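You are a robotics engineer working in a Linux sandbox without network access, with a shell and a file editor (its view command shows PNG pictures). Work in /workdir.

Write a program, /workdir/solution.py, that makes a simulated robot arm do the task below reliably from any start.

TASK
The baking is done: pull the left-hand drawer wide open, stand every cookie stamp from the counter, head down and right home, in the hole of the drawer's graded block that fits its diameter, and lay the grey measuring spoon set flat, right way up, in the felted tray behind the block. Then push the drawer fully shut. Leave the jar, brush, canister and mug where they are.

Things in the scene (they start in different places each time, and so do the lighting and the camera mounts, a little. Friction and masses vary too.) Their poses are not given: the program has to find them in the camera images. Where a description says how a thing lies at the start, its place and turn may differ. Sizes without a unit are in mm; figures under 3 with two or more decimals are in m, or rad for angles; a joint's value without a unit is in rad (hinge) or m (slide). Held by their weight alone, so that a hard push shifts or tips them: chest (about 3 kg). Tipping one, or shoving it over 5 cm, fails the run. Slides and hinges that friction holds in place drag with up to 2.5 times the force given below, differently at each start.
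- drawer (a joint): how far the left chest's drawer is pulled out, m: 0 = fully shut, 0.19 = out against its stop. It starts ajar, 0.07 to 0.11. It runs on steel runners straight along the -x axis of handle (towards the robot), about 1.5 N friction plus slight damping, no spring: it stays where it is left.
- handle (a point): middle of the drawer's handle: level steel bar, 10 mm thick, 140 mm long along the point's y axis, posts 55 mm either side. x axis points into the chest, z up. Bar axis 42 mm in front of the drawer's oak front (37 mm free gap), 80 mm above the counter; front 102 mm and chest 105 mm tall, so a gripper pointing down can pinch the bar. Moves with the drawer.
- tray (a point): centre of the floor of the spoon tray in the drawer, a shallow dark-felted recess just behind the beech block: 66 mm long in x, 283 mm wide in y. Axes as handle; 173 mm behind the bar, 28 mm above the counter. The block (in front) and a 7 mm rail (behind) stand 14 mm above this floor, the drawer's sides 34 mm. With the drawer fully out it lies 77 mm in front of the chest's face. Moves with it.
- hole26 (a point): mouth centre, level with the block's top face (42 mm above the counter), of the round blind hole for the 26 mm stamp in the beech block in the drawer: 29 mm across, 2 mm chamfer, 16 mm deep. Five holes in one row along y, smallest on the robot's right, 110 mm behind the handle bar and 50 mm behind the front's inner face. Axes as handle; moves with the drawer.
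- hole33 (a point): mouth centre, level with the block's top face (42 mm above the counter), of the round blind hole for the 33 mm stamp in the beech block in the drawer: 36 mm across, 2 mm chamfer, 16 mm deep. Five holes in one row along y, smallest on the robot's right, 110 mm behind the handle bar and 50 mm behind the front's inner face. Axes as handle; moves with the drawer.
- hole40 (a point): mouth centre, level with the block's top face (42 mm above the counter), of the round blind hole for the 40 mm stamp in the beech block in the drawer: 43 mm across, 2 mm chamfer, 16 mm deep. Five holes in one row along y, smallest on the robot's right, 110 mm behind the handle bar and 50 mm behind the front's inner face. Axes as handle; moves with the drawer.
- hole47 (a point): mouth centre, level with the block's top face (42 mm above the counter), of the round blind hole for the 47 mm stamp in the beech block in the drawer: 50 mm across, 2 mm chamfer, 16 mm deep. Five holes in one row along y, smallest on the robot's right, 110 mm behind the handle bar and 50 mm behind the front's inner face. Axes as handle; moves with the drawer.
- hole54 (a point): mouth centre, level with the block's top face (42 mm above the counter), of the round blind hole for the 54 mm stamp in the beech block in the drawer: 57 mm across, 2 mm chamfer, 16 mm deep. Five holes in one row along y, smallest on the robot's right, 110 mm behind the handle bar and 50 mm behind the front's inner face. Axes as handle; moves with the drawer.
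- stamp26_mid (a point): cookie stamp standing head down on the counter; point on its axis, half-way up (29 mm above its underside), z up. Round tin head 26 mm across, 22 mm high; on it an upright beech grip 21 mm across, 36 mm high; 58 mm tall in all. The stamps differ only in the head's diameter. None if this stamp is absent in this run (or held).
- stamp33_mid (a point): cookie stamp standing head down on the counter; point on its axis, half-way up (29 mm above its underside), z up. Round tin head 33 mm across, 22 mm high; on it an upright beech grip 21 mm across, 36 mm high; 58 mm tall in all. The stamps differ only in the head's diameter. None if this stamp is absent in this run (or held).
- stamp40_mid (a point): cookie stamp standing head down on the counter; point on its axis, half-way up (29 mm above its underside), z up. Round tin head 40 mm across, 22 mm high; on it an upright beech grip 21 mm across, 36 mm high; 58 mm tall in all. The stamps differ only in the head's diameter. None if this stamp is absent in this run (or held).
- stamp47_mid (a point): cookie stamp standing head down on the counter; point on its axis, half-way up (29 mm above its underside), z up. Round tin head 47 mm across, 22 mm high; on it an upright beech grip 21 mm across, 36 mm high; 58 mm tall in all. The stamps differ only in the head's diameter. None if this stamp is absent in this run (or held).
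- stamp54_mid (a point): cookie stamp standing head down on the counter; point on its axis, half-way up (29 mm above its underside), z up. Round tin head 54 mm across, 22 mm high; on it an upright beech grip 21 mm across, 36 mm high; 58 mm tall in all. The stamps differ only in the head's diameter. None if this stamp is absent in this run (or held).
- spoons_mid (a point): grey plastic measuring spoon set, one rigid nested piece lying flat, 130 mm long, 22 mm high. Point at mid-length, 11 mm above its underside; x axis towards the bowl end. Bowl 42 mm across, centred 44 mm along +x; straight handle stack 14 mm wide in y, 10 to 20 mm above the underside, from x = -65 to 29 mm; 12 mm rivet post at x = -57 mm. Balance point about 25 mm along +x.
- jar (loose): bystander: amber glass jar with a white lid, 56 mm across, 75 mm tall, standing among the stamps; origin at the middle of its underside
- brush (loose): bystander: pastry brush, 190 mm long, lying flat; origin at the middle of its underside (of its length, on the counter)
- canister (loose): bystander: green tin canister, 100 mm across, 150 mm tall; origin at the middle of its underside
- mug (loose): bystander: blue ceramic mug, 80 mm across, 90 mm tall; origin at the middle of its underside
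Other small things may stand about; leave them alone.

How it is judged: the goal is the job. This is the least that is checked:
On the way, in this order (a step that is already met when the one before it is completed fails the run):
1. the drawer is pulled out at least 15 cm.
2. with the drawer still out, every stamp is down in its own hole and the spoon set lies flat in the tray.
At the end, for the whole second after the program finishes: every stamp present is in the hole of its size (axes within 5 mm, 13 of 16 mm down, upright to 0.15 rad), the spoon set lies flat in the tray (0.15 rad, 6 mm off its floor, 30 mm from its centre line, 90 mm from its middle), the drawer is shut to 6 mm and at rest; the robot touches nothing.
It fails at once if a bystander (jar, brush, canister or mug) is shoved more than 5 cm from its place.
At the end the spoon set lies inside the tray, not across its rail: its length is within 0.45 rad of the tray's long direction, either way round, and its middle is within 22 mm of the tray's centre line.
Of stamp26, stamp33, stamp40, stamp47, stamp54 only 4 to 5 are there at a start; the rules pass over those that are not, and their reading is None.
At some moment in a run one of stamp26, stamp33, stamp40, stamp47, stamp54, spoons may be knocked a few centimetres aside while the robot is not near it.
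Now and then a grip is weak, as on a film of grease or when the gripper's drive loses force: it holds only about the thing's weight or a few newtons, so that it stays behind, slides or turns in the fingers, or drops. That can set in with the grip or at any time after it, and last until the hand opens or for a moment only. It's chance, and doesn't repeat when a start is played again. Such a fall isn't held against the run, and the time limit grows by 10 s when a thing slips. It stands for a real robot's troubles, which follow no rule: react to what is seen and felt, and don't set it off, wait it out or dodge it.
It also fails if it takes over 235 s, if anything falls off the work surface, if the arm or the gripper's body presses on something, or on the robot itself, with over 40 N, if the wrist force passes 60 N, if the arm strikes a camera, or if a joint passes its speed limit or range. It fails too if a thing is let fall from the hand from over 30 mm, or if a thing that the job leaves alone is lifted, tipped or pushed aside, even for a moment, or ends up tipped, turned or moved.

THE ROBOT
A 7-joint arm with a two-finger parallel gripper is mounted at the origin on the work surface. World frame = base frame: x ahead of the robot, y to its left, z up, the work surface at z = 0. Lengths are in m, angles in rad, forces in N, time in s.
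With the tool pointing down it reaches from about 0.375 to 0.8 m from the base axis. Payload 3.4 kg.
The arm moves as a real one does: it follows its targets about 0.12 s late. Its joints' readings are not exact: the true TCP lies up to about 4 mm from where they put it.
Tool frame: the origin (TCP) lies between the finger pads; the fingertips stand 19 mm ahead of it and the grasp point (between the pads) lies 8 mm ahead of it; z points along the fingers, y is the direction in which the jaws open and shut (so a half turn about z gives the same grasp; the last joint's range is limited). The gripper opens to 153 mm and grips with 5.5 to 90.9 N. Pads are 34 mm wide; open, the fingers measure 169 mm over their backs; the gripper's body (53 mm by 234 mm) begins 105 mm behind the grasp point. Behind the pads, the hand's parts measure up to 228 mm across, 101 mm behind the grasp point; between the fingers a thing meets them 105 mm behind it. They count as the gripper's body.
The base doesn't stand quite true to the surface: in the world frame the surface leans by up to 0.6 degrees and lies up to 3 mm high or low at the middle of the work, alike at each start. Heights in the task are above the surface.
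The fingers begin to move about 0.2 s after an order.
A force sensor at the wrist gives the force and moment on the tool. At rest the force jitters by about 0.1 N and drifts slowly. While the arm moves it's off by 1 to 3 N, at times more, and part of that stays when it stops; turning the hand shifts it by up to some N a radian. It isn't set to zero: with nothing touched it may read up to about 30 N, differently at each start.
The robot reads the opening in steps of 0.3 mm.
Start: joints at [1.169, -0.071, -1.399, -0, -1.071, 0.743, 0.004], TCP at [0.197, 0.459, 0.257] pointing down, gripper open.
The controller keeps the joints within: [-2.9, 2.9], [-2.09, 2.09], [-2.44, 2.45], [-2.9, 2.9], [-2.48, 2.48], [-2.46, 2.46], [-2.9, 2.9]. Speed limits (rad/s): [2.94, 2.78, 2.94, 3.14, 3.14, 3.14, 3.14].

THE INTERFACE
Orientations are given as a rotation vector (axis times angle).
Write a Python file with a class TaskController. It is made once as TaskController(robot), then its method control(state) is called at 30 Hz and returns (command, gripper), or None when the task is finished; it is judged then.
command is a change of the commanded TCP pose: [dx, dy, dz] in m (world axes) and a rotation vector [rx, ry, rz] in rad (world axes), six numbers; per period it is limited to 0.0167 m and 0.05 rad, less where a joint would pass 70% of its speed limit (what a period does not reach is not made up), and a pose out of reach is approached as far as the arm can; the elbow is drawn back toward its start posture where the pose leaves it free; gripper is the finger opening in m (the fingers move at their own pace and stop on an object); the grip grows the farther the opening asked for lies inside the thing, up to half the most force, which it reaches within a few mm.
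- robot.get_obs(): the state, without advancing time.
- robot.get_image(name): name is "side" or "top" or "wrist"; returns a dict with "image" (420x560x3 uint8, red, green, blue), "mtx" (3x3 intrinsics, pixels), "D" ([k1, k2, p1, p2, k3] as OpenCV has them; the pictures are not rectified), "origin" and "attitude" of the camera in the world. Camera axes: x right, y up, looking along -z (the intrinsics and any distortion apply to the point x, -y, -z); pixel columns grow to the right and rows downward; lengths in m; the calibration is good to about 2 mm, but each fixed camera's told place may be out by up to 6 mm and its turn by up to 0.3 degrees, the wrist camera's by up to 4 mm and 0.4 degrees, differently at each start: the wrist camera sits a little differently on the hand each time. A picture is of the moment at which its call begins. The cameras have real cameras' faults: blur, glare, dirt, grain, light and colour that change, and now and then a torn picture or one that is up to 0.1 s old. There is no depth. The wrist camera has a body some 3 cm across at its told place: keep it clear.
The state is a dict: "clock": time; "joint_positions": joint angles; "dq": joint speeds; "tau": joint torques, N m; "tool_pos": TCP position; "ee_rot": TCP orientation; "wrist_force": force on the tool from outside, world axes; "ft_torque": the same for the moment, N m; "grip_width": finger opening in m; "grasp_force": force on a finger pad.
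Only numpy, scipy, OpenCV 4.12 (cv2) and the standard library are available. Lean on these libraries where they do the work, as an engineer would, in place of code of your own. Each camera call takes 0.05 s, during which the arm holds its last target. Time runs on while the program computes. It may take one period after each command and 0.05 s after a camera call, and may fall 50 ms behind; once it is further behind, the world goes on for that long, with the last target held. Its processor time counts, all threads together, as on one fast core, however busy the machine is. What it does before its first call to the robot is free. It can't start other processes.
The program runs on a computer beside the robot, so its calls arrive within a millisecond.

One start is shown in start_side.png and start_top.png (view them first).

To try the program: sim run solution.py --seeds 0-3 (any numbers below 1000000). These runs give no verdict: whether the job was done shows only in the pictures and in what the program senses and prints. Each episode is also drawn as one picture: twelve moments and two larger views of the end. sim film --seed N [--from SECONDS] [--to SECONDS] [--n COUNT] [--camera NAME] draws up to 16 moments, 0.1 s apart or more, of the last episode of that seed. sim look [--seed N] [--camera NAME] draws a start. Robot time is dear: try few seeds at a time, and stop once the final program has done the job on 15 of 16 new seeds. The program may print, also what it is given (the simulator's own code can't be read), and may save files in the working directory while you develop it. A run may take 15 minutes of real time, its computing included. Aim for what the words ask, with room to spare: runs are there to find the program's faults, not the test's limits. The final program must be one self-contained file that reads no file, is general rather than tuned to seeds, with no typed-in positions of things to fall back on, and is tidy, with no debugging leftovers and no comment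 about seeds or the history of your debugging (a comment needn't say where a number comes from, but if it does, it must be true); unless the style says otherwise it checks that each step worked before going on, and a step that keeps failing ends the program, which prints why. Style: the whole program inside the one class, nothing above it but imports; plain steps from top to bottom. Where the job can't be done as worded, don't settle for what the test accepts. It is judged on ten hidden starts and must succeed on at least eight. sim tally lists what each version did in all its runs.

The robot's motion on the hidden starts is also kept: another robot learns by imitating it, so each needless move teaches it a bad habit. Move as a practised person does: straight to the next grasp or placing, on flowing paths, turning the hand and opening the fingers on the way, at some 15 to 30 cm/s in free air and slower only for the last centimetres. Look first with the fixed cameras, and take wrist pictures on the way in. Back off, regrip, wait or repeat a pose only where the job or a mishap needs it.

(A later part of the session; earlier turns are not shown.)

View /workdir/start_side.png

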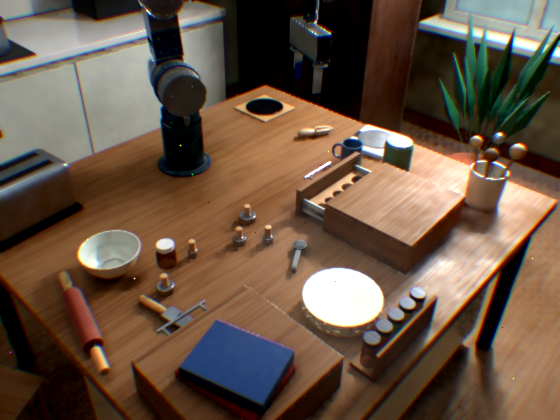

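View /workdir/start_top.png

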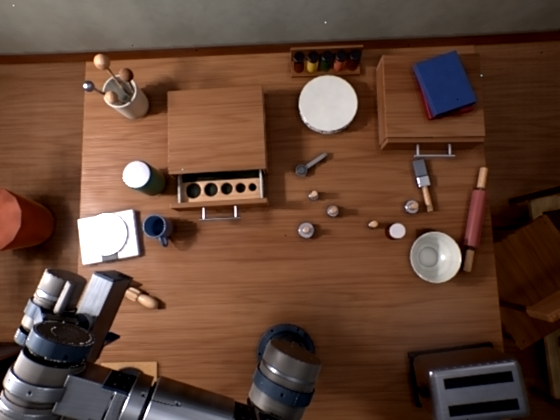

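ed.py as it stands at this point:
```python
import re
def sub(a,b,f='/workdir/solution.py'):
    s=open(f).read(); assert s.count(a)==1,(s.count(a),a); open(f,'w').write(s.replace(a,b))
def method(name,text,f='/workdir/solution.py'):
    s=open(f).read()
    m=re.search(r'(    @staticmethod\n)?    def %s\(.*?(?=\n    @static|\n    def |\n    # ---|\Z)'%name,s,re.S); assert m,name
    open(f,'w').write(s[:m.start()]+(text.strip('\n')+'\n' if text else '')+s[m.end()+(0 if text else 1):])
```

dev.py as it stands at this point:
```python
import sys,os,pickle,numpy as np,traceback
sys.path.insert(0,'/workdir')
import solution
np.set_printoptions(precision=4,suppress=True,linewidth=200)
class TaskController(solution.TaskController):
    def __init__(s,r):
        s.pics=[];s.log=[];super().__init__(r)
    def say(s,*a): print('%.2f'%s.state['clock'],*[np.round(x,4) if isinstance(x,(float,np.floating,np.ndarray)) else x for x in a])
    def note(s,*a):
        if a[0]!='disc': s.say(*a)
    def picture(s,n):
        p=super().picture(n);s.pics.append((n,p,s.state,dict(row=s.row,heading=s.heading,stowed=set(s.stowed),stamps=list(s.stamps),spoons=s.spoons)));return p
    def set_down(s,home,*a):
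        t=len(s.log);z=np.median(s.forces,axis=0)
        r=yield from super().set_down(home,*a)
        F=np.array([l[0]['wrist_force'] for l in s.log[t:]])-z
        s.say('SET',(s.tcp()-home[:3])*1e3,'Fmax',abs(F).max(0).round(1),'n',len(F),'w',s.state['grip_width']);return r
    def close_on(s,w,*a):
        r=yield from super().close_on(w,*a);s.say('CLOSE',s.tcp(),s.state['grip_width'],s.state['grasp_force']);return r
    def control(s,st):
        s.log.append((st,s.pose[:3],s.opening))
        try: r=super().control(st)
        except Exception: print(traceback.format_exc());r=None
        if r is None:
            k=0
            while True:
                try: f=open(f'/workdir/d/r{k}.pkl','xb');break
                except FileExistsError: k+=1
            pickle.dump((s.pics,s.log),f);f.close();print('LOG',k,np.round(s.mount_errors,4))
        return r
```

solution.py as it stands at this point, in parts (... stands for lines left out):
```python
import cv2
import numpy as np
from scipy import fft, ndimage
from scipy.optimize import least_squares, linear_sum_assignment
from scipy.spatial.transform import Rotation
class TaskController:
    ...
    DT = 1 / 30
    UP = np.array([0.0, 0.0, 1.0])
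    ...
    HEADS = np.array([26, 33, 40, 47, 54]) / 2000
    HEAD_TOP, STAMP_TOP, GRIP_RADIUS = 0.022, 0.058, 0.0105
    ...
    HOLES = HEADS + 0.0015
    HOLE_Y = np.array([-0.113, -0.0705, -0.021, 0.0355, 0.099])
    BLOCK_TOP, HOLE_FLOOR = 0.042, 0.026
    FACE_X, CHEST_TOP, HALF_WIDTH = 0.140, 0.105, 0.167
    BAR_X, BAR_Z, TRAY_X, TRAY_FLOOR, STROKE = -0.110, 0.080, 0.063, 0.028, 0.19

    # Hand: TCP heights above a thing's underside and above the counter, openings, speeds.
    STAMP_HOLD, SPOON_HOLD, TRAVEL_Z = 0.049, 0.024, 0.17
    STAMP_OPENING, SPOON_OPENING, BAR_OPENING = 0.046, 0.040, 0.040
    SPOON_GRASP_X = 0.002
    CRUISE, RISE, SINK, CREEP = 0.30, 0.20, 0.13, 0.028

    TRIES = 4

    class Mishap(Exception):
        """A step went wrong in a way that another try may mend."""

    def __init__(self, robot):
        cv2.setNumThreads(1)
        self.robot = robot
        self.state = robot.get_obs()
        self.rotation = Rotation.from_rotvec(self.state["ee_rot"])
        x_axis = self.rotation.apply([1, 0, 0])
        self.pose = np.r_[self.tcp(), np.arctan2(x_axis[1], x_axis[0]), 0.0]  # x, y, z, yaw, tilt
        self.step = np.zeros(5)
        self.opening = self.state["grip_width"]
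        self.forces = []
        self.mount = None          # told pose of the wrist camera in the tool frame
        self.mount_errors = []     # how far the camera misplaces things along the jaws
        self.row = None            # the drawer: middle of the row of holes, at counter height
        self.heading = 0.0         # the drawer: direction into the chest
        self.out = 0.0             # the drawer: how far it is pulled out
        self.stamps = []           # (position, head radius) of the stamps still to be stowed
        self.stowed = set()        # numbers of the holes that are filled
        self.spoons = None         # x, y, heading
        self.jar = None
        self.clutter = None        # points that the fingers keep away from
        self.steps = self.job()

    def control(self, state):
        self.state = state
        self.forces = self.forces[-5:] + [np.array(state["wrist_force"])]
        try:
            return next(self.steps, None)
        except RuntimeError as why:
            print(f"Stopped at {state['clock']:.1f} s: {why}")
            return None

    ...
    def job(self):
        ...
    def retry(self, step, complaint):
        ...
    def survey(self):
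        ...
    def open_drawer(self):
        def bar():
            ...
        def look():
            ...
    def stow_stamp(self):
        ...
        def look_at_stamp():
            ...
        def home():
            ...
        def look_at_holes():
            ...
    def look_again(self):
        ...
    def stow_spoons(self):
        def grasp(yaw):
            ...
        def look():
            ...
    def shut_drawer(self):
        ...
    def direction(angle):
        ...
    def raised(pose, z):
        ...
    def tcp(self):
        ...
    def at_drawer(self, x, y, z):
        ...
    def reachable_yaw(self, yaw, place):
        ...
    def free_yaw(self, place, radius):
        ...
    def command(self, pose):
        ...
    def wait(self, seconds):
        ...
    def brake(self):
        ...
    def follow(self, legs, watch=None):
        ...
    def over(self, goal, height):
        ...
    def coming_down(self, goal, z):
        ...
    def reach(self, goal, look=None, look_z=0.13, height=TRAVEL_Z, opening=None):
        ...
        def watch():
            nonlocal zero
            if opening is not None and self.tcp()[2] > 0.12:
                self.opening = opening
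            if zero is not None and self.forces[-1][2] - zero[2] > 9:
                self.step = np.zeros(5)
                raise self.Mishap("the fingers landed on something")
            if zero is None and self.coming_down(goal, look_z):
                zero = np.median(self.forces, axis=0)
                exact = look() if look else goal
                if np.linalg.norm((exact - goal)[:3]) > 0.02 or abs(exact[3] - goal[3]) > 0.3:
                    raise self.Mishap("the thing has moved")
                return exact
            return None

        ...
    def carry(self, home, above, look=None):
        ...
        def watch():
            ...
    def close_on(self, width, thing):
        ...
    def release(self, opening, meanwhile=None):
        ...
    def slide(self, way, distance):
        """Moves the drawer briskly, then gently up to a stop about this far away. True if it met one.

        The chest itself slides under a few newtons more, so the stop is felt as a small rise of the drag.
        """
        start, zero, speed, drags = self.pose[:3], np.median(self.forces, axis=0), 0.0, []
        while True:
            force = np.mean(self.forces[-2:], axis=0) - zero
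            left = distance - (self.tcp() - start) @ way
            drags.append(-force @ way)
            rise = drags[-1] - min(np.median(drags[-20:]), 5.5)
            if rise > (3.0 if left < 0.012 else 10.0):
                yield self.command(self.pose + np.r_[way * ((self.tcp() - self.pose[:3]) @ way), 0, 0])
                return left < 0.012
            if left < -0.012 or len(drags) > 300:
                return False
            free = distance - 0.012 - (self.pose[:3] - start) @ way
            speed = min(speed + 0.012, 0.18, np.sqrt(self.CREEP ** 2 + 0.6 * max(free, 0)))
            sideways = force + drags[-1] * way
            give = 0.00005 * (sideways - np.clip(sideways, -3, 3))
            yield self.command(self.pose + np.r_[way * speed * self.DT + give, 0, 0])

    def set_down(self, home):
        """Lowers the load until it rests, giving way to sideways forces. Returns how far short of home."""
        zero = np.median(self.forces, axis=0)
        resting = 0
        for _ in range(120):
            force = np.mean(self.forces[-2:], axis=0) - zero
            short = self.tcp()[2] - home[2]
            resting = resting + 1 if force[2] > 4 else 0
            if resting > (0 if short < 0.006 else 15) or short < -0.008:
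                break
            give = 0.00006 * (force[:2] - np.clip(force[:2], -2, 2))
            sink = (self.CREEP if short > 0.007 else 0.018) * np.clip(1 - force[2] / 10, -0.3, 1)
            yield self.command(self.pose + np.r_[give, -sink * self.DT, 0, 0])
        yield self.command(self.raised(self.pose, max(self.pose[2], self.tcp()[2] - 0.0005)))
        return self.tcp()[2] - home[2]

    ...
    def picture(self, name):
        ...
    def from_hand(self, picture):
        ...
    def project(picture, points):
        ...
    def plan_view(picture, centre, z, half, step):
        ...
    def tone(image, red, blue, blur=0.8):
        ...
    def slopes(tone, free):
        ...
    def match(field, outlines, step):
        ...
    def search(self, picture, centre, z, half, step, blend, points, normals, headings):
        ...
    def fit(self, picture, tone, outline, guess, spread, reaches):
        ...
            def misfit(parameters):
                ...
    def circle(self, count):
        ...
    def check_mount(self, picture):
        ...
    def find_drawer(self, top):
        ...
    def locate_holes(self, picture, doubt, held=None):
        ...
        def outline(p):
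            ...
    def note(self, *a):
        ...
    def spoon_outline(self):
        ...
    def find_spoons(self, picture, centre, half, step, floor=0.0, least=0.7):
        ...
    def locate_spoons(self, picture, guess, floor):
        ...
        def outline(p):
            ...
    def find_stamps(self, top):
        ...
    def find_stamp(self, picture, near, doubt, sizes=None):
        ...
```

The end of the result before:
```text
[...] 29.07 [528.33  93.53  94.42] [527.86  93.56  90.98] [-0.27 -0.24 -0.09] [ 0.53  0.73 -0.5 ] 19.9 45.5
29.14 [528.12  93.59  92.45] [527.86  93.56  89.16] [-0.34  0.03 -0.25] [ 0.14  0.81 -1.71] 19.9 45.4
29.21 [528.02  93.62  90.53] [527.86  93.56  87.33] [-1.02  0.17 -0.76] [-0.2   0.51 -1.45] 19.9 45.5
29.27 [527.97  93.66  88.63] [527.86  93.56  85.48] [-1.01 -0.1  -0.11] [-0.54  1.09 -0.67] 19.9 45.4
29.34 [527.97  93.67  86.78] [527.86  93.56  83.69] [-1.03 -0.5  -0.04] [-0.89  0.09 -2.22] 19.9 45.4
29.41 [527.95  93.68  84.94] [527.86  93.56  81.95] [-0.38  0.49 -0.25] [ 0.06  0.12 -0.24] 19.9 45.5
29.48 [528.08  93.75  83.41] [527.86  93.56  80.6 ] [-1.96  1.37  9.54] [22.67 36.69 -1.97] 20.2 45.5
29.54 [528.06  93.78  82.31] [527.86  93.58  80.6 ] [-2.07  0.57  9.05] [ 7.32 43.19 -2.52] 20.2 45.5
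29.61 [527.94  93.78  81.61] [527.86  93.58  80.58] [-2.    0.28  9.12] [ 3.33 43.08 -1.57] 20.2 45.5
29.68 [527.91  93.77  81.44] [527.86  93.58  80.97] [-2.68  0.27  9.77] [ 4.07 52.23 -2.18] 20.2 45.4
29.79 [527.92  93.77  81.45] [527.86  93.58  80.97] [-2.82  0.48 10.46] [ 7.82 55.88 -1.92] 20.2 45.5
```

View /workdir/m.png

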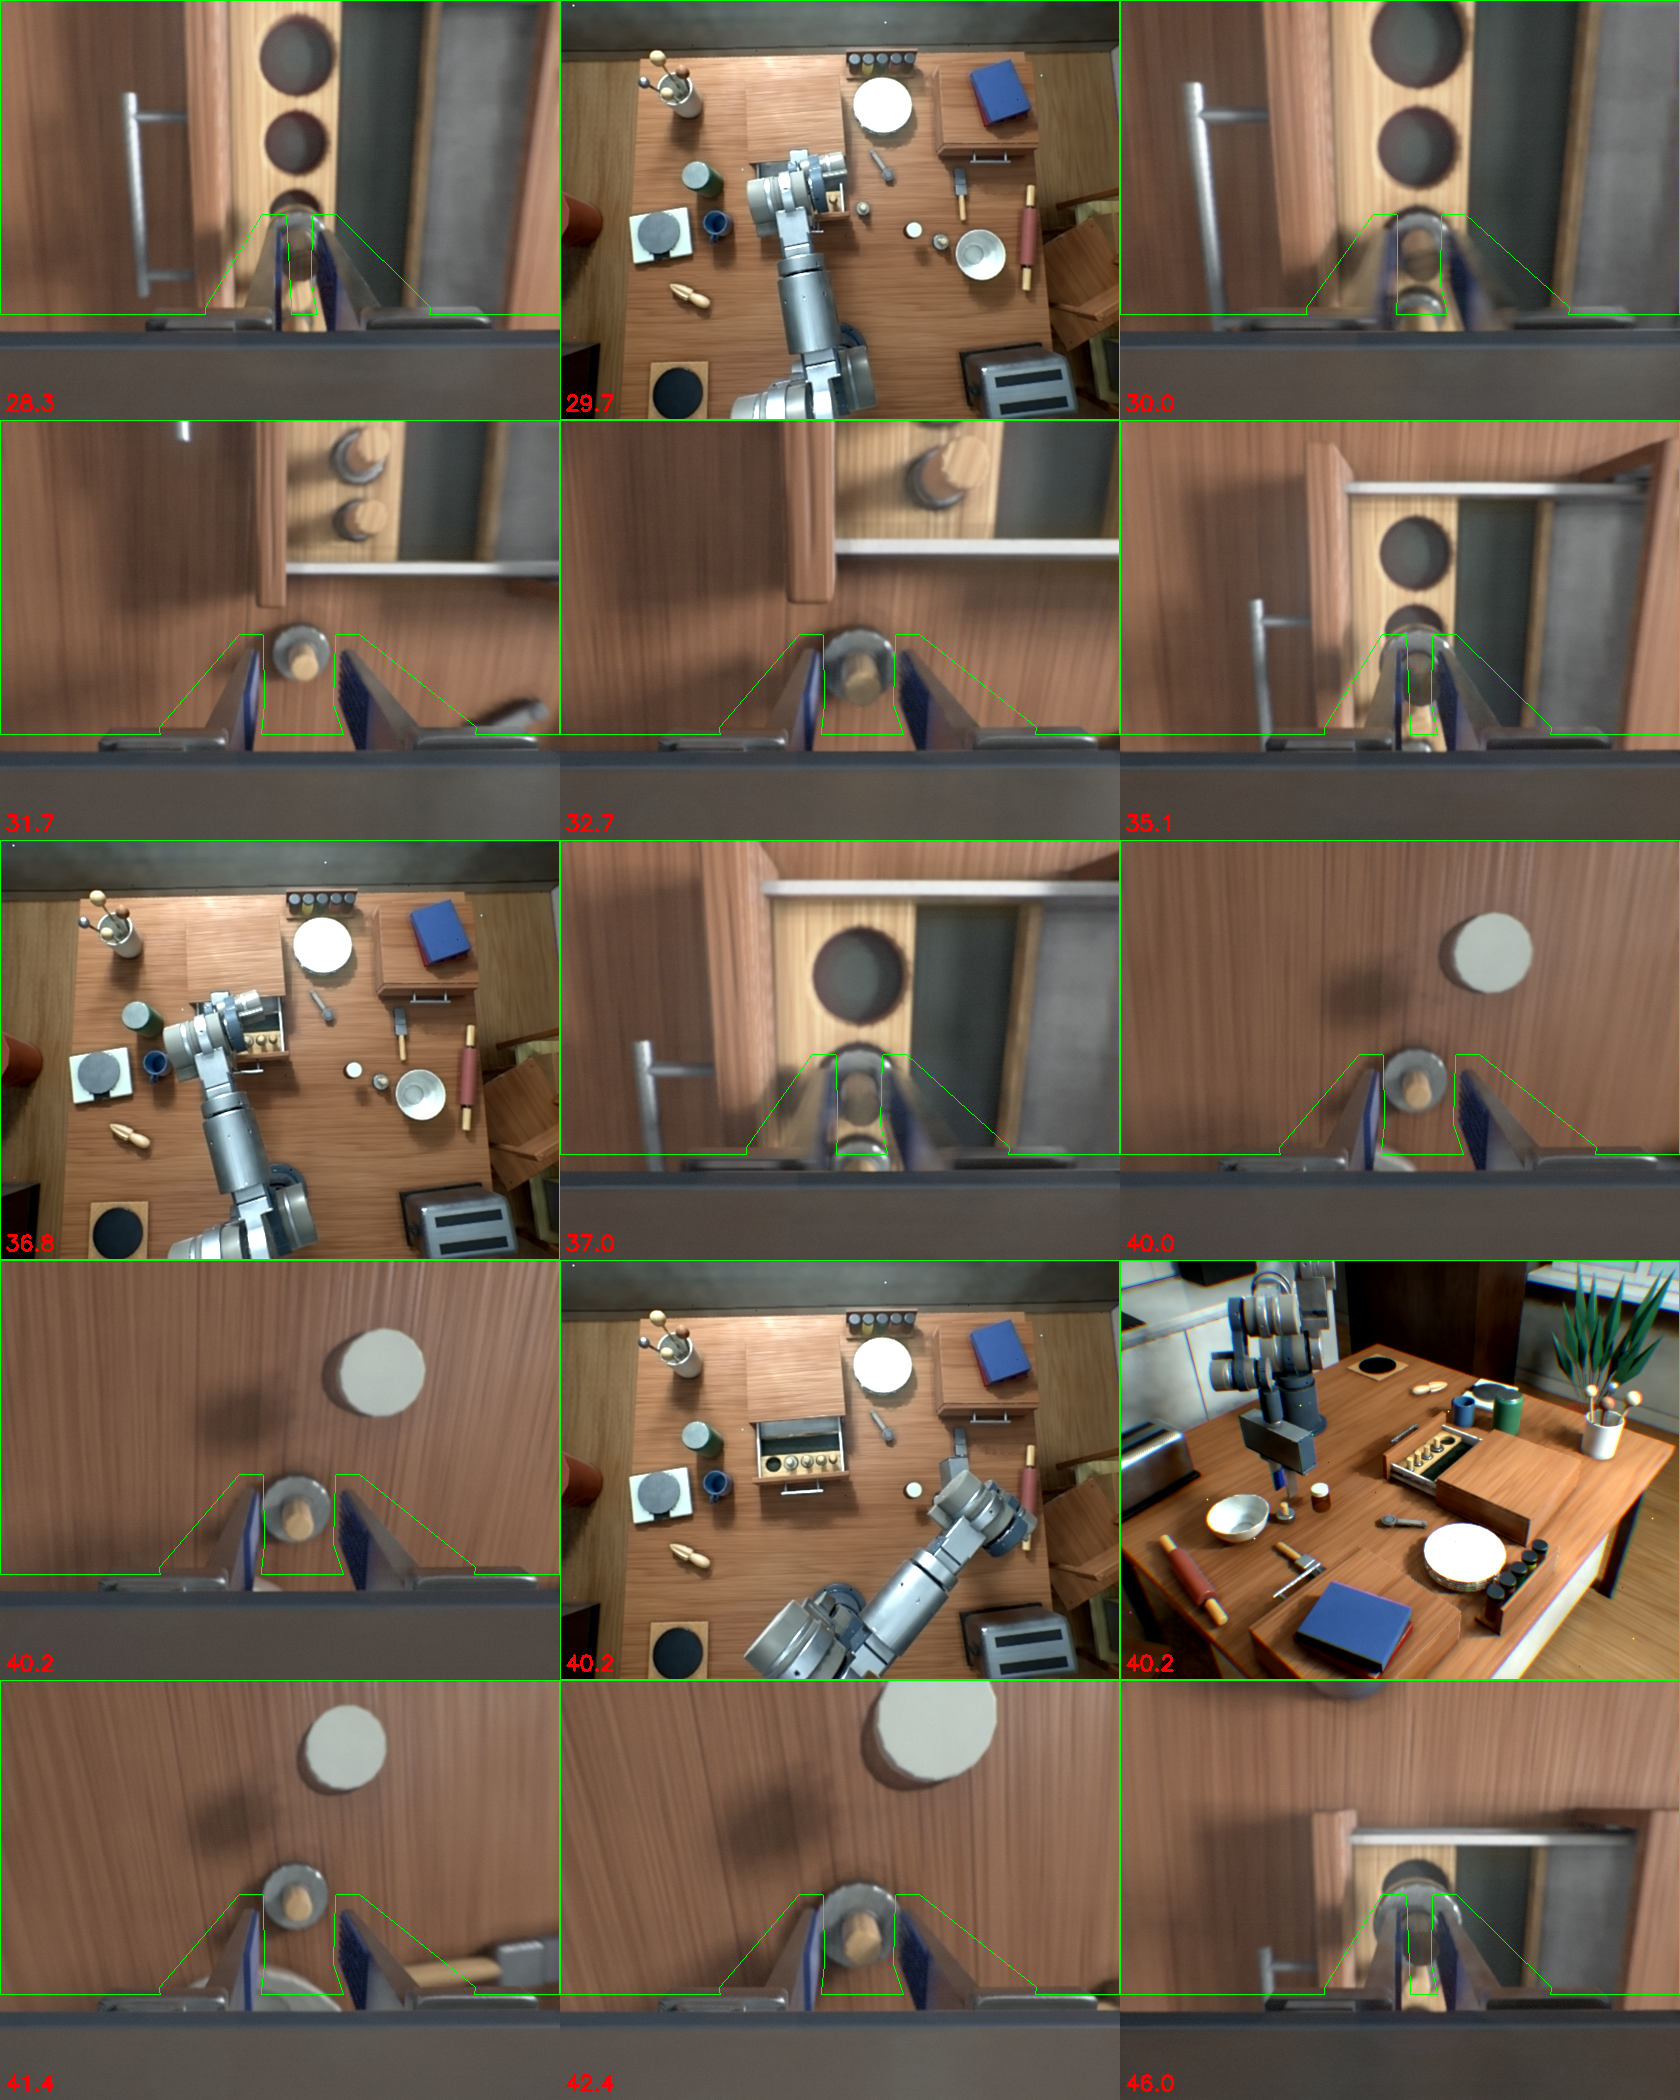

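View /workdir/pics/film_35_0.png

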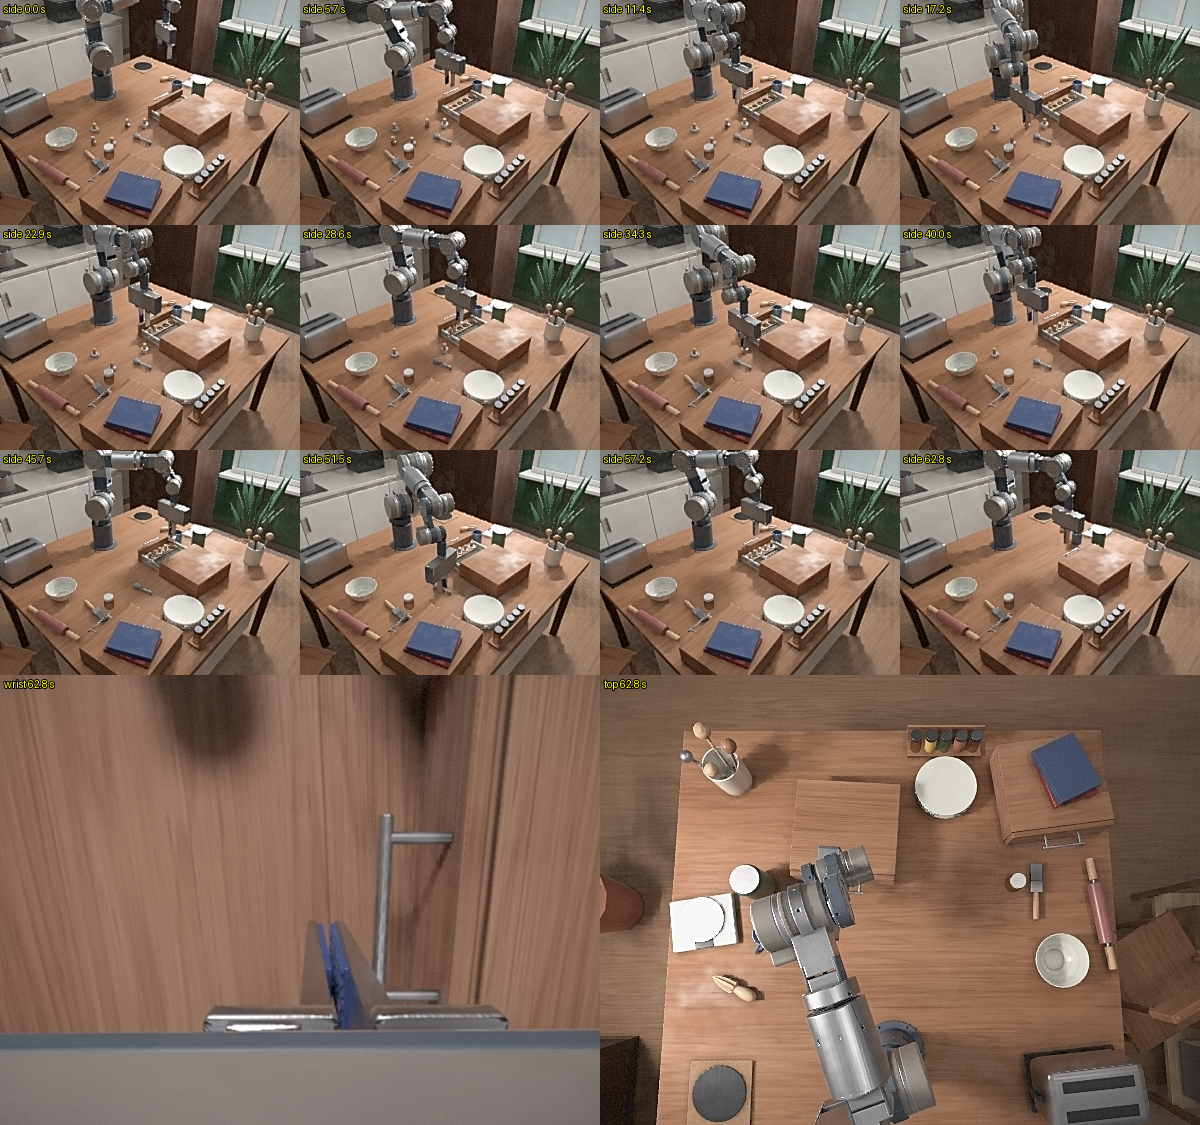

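```bash
cd /workdir; python3 - <<'E'
from ed import *
method('set_down','''
    def lower(self, z):
        """Lowers the load until it is at this TCP height or touches down.

        Returns None, or where the touch is, seen from the tool's axis.
        """
        zero = np.median(self.wrenches, axis=0)
        while self.tcp()[2] > z:
            wrench = np.mean(self.wrenches[-2:], axis=0) - zero
            if wrench[2] > 2.5:
                yield self.command(self.raised(self.pose, self.tcp()[2]))
                yield from self.wait(0.1)
                force, moment = np.split(np.mean(self.wrenches[-3:], axis=0) - zero, 2)
                moment -= np.cross([0, 0, -self.SENSOR_HEIGHT - self.STAMP_HOLD], force)
                return np.array([-moment[1], moment[0]]) / max(force[2], 2.5)
            give = 0.0001 * (wrench[:2] - np.clip(wrench[:2], -1.5, 1.5))
            sink = self.CREEP if self.tcp()[2] > z + 0.012 else 0.016
            yield self.command(self.pose + np.r_[give, -sink * self.DT, 0, 0])
        return None

    def set_down(self, home):
        for _ in range(4):
            touch = yield from self.lower(home[2] - 0.003)
            short = self.tcp()[2] - home[2]
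            self.note("touch", touch, short)
            if short < 0.006:
                break
            aside = -0.002 * touch / np.linalg.norm(touch)
            yield from self.follow([(self.pose + np.r_[aside, 0.005, 0, 0], self.SINK)])
        return short
''')
s=open('solution.py').read()
s=s.replace('self.forces = self.forces[-5:] + [np.array(state["wrist_force"])]','self.wrenches = self.wrenches[-5:] + [np.r_[state["wrist_force"], state["ft_torque"]]]')
s=s.replace('self.forces = []','self.wrenches = []         # the latest wrist forces and moments')
s=s.replace('np.median(self.forces, axis=0), 0.0, []','np.median(self.wrenches, axis=0), 0.0, []').replace('force = np.mean(self.forces[-2:], axis=0) - zero','force = (np.mean(self.wrenches[-2:], axis=0) - zero)[:3]')
s=s.replace('self.forces','self.wrenches')
s=s.replace('    SPOON_GRASP_X = 0.002\n','    SPOON_GRASP_X = 0.002\n    SENSOR_HEIGHT = 0.22\n')
s=s.replace('> 0.02 or abs(exact','> 0.028 or abs(exact')
open('solution.py','w').write(s)
E
sed -i 's/np.median(s.forces,axis=0)/np.median(s.wrenches,axis=0)[:3]/' dev.py
cat > dev2.py <<'E'
import sys;sys.path.insert(0,'/workdir')
import numpy as np,dev
class TaskController(dev.TaskController):
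    def stow_spoons(s): raise RuntimeError('enough')
    def set_down(s,home):
        r=yield from super().set_down(home)
        if r>.006: return r
        yield from s.follow([(s.raised(s.pose,s.tcp()[2]+.005),.1)]);yield from s.wait(.2)
        p0=s.pose.copy();out=[]
        for ax in (1,0):
          for sg in (-1,1):
            z=np.median(s.wrenches,axis=0);d=np.zeros(5);d[ax]=sg*.0002
            for i in range(40):
                yield s.command(s.pose+d)
                if np.linalg.norm((s.wrenches[-1]-z)[3:5])>.2:break
            out.append(s.tcp()[ax]-home[ax])
            for i in range(4): yield s.command(s.pose+(p0-s.pose)*(.5 if i<3 else 1))
            yield from s.wait(.3)
        out=np.array(out)*1e3
        s.say('WALLS',out,'centre x %.1f y %.1f'%(out[2:].mean(),out[:2].mean()))
        s.pics.append(('truth',home[:2]+[out[2:].mean()/1e3,out[:2].mean()/1e3],s.state,None))
        yield from s.lower(home[2]-.003)
        return r
E
time sim run dev2.py --seeds 1-4 | grep -v "drawer\|spoons"
```

```text
seed 1: ran (57.11 s, 0.16 s of it while the program computed)
  peaks (forces smoothed over 0.04 s; joint_speed as a share of its limit): {'wrist_N': 13.32, 'joint_speed': 0.53}
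  printed:
    2.26 holes [ 0.6261  0.1212 -0.001   0.0614 -0.0012] 68 5
    3.44 CLOSE [0.5165 0.1145 0.0865] 0.0091 45.453
    5.24 holes [ 0.5261  0.1161  0.0003  0.061  -0.0006] 76 5
    5.24 out 0.1912 True
    7.26 stamp [0.8431 0.6709 0.5001 0.4124 0.3774] 0 [ 0.4232 -0.0625  0.0136] 34 40
    8.18 stamp [0.9035] 0 [ 0.4232 -0.0617  0.0133] 36 45
    8.49 CLOSE [ 0.4238 -0.0625  0.0495] 0.0202 45.4506
    10.72 holes [ 0.525   0.1154 -0.0001  0.0621 -0.0005] 73 4
    12.51 touch [-0.0009  0.0049] -0.001
    12.51 SET [ 0.2761  0.0633 -0.9968] Fmax [ 1.9  1.6 12.4] n 40 w 0.0202
    16.74 WALLS [-1.3562  2.0402 -1.5385  1.6632] centre x 0.1 y 0.3
    19.91 stamp [0.9481 0.8026 0.5517 0.4638] 1 [ 0.6292 -0.3451  0.0169] 46 46
    20.82 stamp [0.9777] 1 [ 0.6291 -0.3449  0.0165] 36 48
    21.14 CLOSE [ 0.6296 -0.3453  0.0496] 0.0202 45.4395
    23.81 holes [ 0.5258  0.1156 -0.0004  0.0629 -0.0003] 65 3
    24.79 touch [-0.0068 -0.0367] 0.0165
    26.49 touch [-0.0059  0.0072] 0.0024
    26.49 SET [0.3372 2.0656 2.3969] Fmax [ 1.7  2.7 13.3] n 66 w 0.0202
    30.69 WALLS [ 0.7398  3.3274 -2.1203  1.0995] centre x -0.5 y 2.0
    33.79 stamp [0.9456 0.8337 0.6051] 2 [ 0.5249 -0.286   0.0204] 54 54
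    34.71 stamp [0.9804] 2 [ 0.5249 -0.2853  0.02  ] 40 52
    35.02 CLOSE [ 0.5251 -0.2861  0.0494] 0.0202 45.4489
    37.62 holes [ 0.5265  0.1157  0.0008  0.061  -0.0004] 50 2
    38.61 touch [-0.0283 -0.0127] 0.0163
    39.71 touch [0.0108 0.0052] 0.0161
    40.84 touch [ 0.0066 -0.0263] 0.0156
    42.58 touch [-0.0041 -0.0097] 0.0016
    42.58 SET [-0.3736  1.9602  1.6248] Fmax [ 2.1  2.6 15.9] n 134 w 0.0202
    46.88 WALLS [ 0.3834  3.7983 -2.0634  1.1184] centre x -0.5 y 2.1
    49.51 stamp [0.9463 0.7811] 3 [ 0.4785 -0.0822  0.024 ] 45 62
    49.6 s: the fingers landed on something
    53.11 stamp [0.9793 0.8737] 3 [ 0.4774 -0.0785  0.0243] 56 62
    53.2 s: the fingers landed on something
    54.24 stamp [0.9887 0.8802] 3 [ 0.4773 -0.0786  0.0242] 62 62
    54.4 s: the fingers landed on something
    55.51 stamp [0.9667 0.8832] 3 [ 0.4775 -0.0788  0.0243] 54 61
    55.7 s: the fingers landed on something
    Stopped at 55.7 s: a stamp does not get into its hole
    LOG 6 [0.0033 0.0033 0.0036 0.0037 0.0033 0.0043 0.0043 0.0043]
seed 2: ran (20.23 s)
  peaks (forces smoothed over 0.04 s; joint_speed as a share of its limit): {'wrist_N': 11.23, 'joint_speed': 0.29}
  printed:
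    1.93 holes [ 0.59    0.2418  0.0001 -0.0435 -0.0007] 65 5
    3.12 CLOSE [0.4804 0.2467 0.0865] 0.0091 45.445
    4.98 holes [ 0.479   0.2462  0.0006 -0.0486 -0.0006] 82 5
    4.98 out 0.1911 True
    7.43 stamp [0.9547 0.9201 0.8228 0.7699 0.6173] 0 [ 0.5526 -0.0982  0.0132] 40 41
    8.35 stamp [0.9114] 0 [ 0.5522 -0.0956  0.0128] 32 46
    8.67 CLOSE [ 0.553  -0.0983  0.0494] 0.0202 45.4502
    9.2 s: the load slipped out of the fingers
    10.52 stamp [0.9742 0.8719 0.6324 0.6236 0.5554] 0 [ 0.5516 -0.098   0.0128] 40 40
    11.40 stamp [0.9083] 0 [ 0.5507 -0.0951  0.0127] 35 46
    11.72 CLOSE [ 0.5521 -0.098   0.0495] 0.0202 45.3952
    13.85 holes [ 0.4795  0.2459 -0.0003 -0.0473 -0.0005] 71 4
    14.90 touch [0.0126 0.0108] 0.0146
    16.03 touch [0.0007 0.0085] 0.0137
    17.17 touch [ 0.0119 -0.017 ] 0.0133
    18.27 touch [-0.0129 -0.0119] 0.0139
    18.93 SET [-1.1181 -0.2687 20.6488] Fmax [ 2.5  3.4 16. ] n 138 w 0.0202
    Stopped at 18.9 s: the stamp did not go down
    LOG 5 [0.0008 0.0009]
seed 3: ran (58.6 s, 0.07 s of it while the program computed)
  peaks (forces smoothed over 0.04 s; joint_speed as a share of its limit): {'wrist_N': 11.56, 'joint_speed': 0.29}
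  printed:
    2.07 holes [ 0.6195  0.211   0.0016  0.0149 -0.0013] 95 5
    3.28 CLOSE [0.5097 0.2096 0.0866] 0.0091 45.4535
    5.02 holes [ 0.5256  0.2102  0.0025  0.011  -0.0011] 91 5
    5.02 out 0.1909 True
    7.60 stamp [0.9749 0.8305 0.5313 0.4993 0.2965] 0 [ 0.464  -0.2206  0.013 ] 41 41
    8.55 stamp [0.9622] 0 [ 0.4646 -0.2205  0.013 ] 43 45
    8.87 CLOSE [ 0.4644 -0.2207  0.0494] 0.0202 45.4454
    11.27 holes [ 0.5254  0.2093  0.0012  0.0119 -0.001 ] 83 4
    12.68 touch [ 0.0025 -0.0032] 0.005
    12.68 SET [0.0626 0.3176 4.9641] Fmax [ 3.   3.9 12.3] n 28 w 0.0202
    16.22 WALLS [ 0.1675  0.2657 -1.0321  0.7854] centre x -0.1 y 0.2
    18.62 stamp [0.8377 0.9865 0.879  0.5033] 2 [ 0.4945 -0.0534  0.0203] 45 53
    19.53 stamp [0.9782] 2 [ 0.4947 -0.0523  0.0199] 44 51
    19.85 CLOSE [ 0.495  -0.0533  0.0495] 0.0202 45.4347
    21.98 holes [ 0.5261  0.2096  0.0002  0.013  -0.0008] 59 2
    23.70 touch [-0.0114  0.0099] 0.0005
    23.70 SET [0.2506 0.1562 0.5108] Fmax [ 1.9  1.  12.2] n 37 w 0.0202
    27.23 WALLS [-0.1386 -0.2138 -1.0436  0.5279] centre x -0.3 y -0.2
    31.37 stamp [0.7073 0.9763 0.864 ] 3 [ 0.394  -0.4233  0.024 ] 42 61
    32.28 stamp [0.9688] 3 [ 0.3941 -0.4222  0.0234] 26 55
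    32.60 CLOSE [ 0.3942 -0.4236  0.0496] 0.0202 45.4504
    36.20 holes [ 0.5262  0.2098 -0.0001  0.013  -0.0007] 29 1
    37.78 touch [0.0024 0.0074] 0.0025
    37.78 SET [0.0837 0.1819 2.5187] Fmax [ 2.3  1.2 10.9] n 33 w 0.0202
    41.22 WALLS [-0.0764 -0.0855 -0.7237  0.3169] centre x -0.2 y -0.1
    44.78 stamp [0.6339 0.9621] 4 [ 0.3909 -0.191   0.0276] 58 72
    45.70 stamp [0.873] 4 [ 0.3908 -0.1898  0.0273] 24 61
    46.02 CLOSE [ 0.3914 -0.1911  0.0494] 0.0202 45.447
    50.90 touch None -0.0034
    50.90 SET [ 0.238   0.2261 -3.3958] Fmax [0.6 1.4 2.5] n 41 w 0.0208
    56.53 WALLS [-7.2988  4.0642 -1.7213  1.5923] centre x -0.1 y -1.6
    Stopped at 57.2 s: enough
    LOG 8 [0.0016 0.0019 0.0018 0.0016 0.0017]
seed 4: ran (62.42 s)
  peaks (forces smoothed over 0.04 s; joint_speed as a share of its limit): {'wrist_N': 11.29, 'joint_speed': 0.28}
  printed:
    2.10 holes [ 0.6128  0.1781 -0.0023 -0.0427 -0.0013] 98 5
    3.28 CLOSE [0.5031 0.1829 0.0865] 0.0091 45.4544
    4.95 holes [ 0.5262  0.1823 -0.0021 -0.0448 -0.0011] 84 5
    4.95 out 0.1887 True
    7.83 stamp [0.9429 0.9745 0.8262 0.5328 0.4052] 1 [ 0.4577 -0.3406  0.0164] 46 46
    8.75 stamp [0.9767] 1 [ 0.4581 -0.3398  0.0161] 43 48
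    9.07 CLOSE [ 0.4579 -0.3406  0.0494] 0.0202 45.4503
    11.90 holes [ 0.5262  0.1813 -0.004  -0.0438 -0.001 ] 75 3
    12.92 touch [ 0.0079 -0.0115] 0.0162
    14.68 touch [0.005  0.0013] 0.0016
    14.68 SET [-1.0179  1.7546  1.6014] Fmax [ 2.7  2.3 15.6] n 69 w 0.0202
    18.82 WALLS [ 1.1609  4.3022 -1.7592  0.662 ] centre x -0.5 y 2.7
    21.65 stamp [0.8592 0.9782 0.8756 0.4817] 2 [ 0.4272 -0.1064  0.0204] 50 54
    22.57 stamp [0.9846] 2 [ 0.4273 -0.1054  0.0199] 44 52
    22.88 CLOSE [ 0.4278 -0.1064  0.0495] 0.0202 45.4418
    23.4 s: the load slipped out of the fingers
    24.73 stamp [0.8595 0.9902 0.8865 0.5091] 2 [ 0.4275 -0.1061  0.0204] 51 54
    25.65 stamp [0.9836] 2 [ 0.4274 -0.1051  0.0199] 43 52
    25.97 CLOSE [ 0.428  -0.1062  0.0495] 0.0202 45.4382
    28.23 holes [ 0.5268  0.1815 -0.0041 -0.043  -0.0009] 59 2
    29.95 touch [0.0032 0.0102] 0.0004
    29.95 SET [0.1783 0.1542 0.3587] Fmax [ 2.2  1.  11.9] n 37 w 0.0202
    33.55 WALLS [-0.2184 -0.2519 -1.3827  0.4634] centre x -0.5 y -0.2
    36.95 stamp [0.7862 0.9711 0.8484] 3 [ 0.4138 -0.2308  0.0238] 53 62
    37.87 stamp [0.9751] 3 [ 0.4136 -0.2296  0.0235] 31 56
    38.18 CLOSE [ 0.4142 -0.231   0.0495] 0.0202 45.4328
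    41.05 holes [ 0.5273  0.1817 -0.0044 -0.0432 -0.001 ] 31 1
    42.73 touch [0.0167 0.005 ] 0.0012
    42.73 SET [0.2736 0.1865 1.2157] Fmax [ 2.6  0.9 12.5] n 36 w 0.0202
    46.37 WALLS [-0.2914 -0.2041 -1.0771  1.0179] centre x -0.0 y -0.2
    50.03 stamp [0.6437 0.9739] 4 [ 0.4986 -0.2748  0.0272] 69 72
    50.95 stamp [0.9049] 4 [ 0.4988 -0.2737  0.0269] 33 61
    51.27 CLOSE [ 0.4988 -0.2748  0.0495] 0.0202 45.4451
    56.02 touch [-0.0117  0.0034] 0.0025
    56.02 SET [0.1763 0.1146 2.5069] Fmax [ 2.1  0.8 11. ] n 33 w 0.0202
    60.22 WALLS [-0.6977  2.7248 -0.7271  1.5978] centre x 0.4 y 1.0
    Stopped at 61.1 s: enough
    LOG 7 [0.0015 0.0019 0.0019 0.0019 0.0019 0.0019]
seed 1 drawn, picture: /workdir/pics/film_39_1.png
seed 2 drawn, picture: /workdir/pics/film_39_2.png
seed 3 drawn, picture: /workdir/pics/film_39_3.png
seed 4 drawn, picture: /workdir/pics/film_39_4.png
4 run

real	2m20.157s
user	0m0.061s
sys	0m0.016s
```

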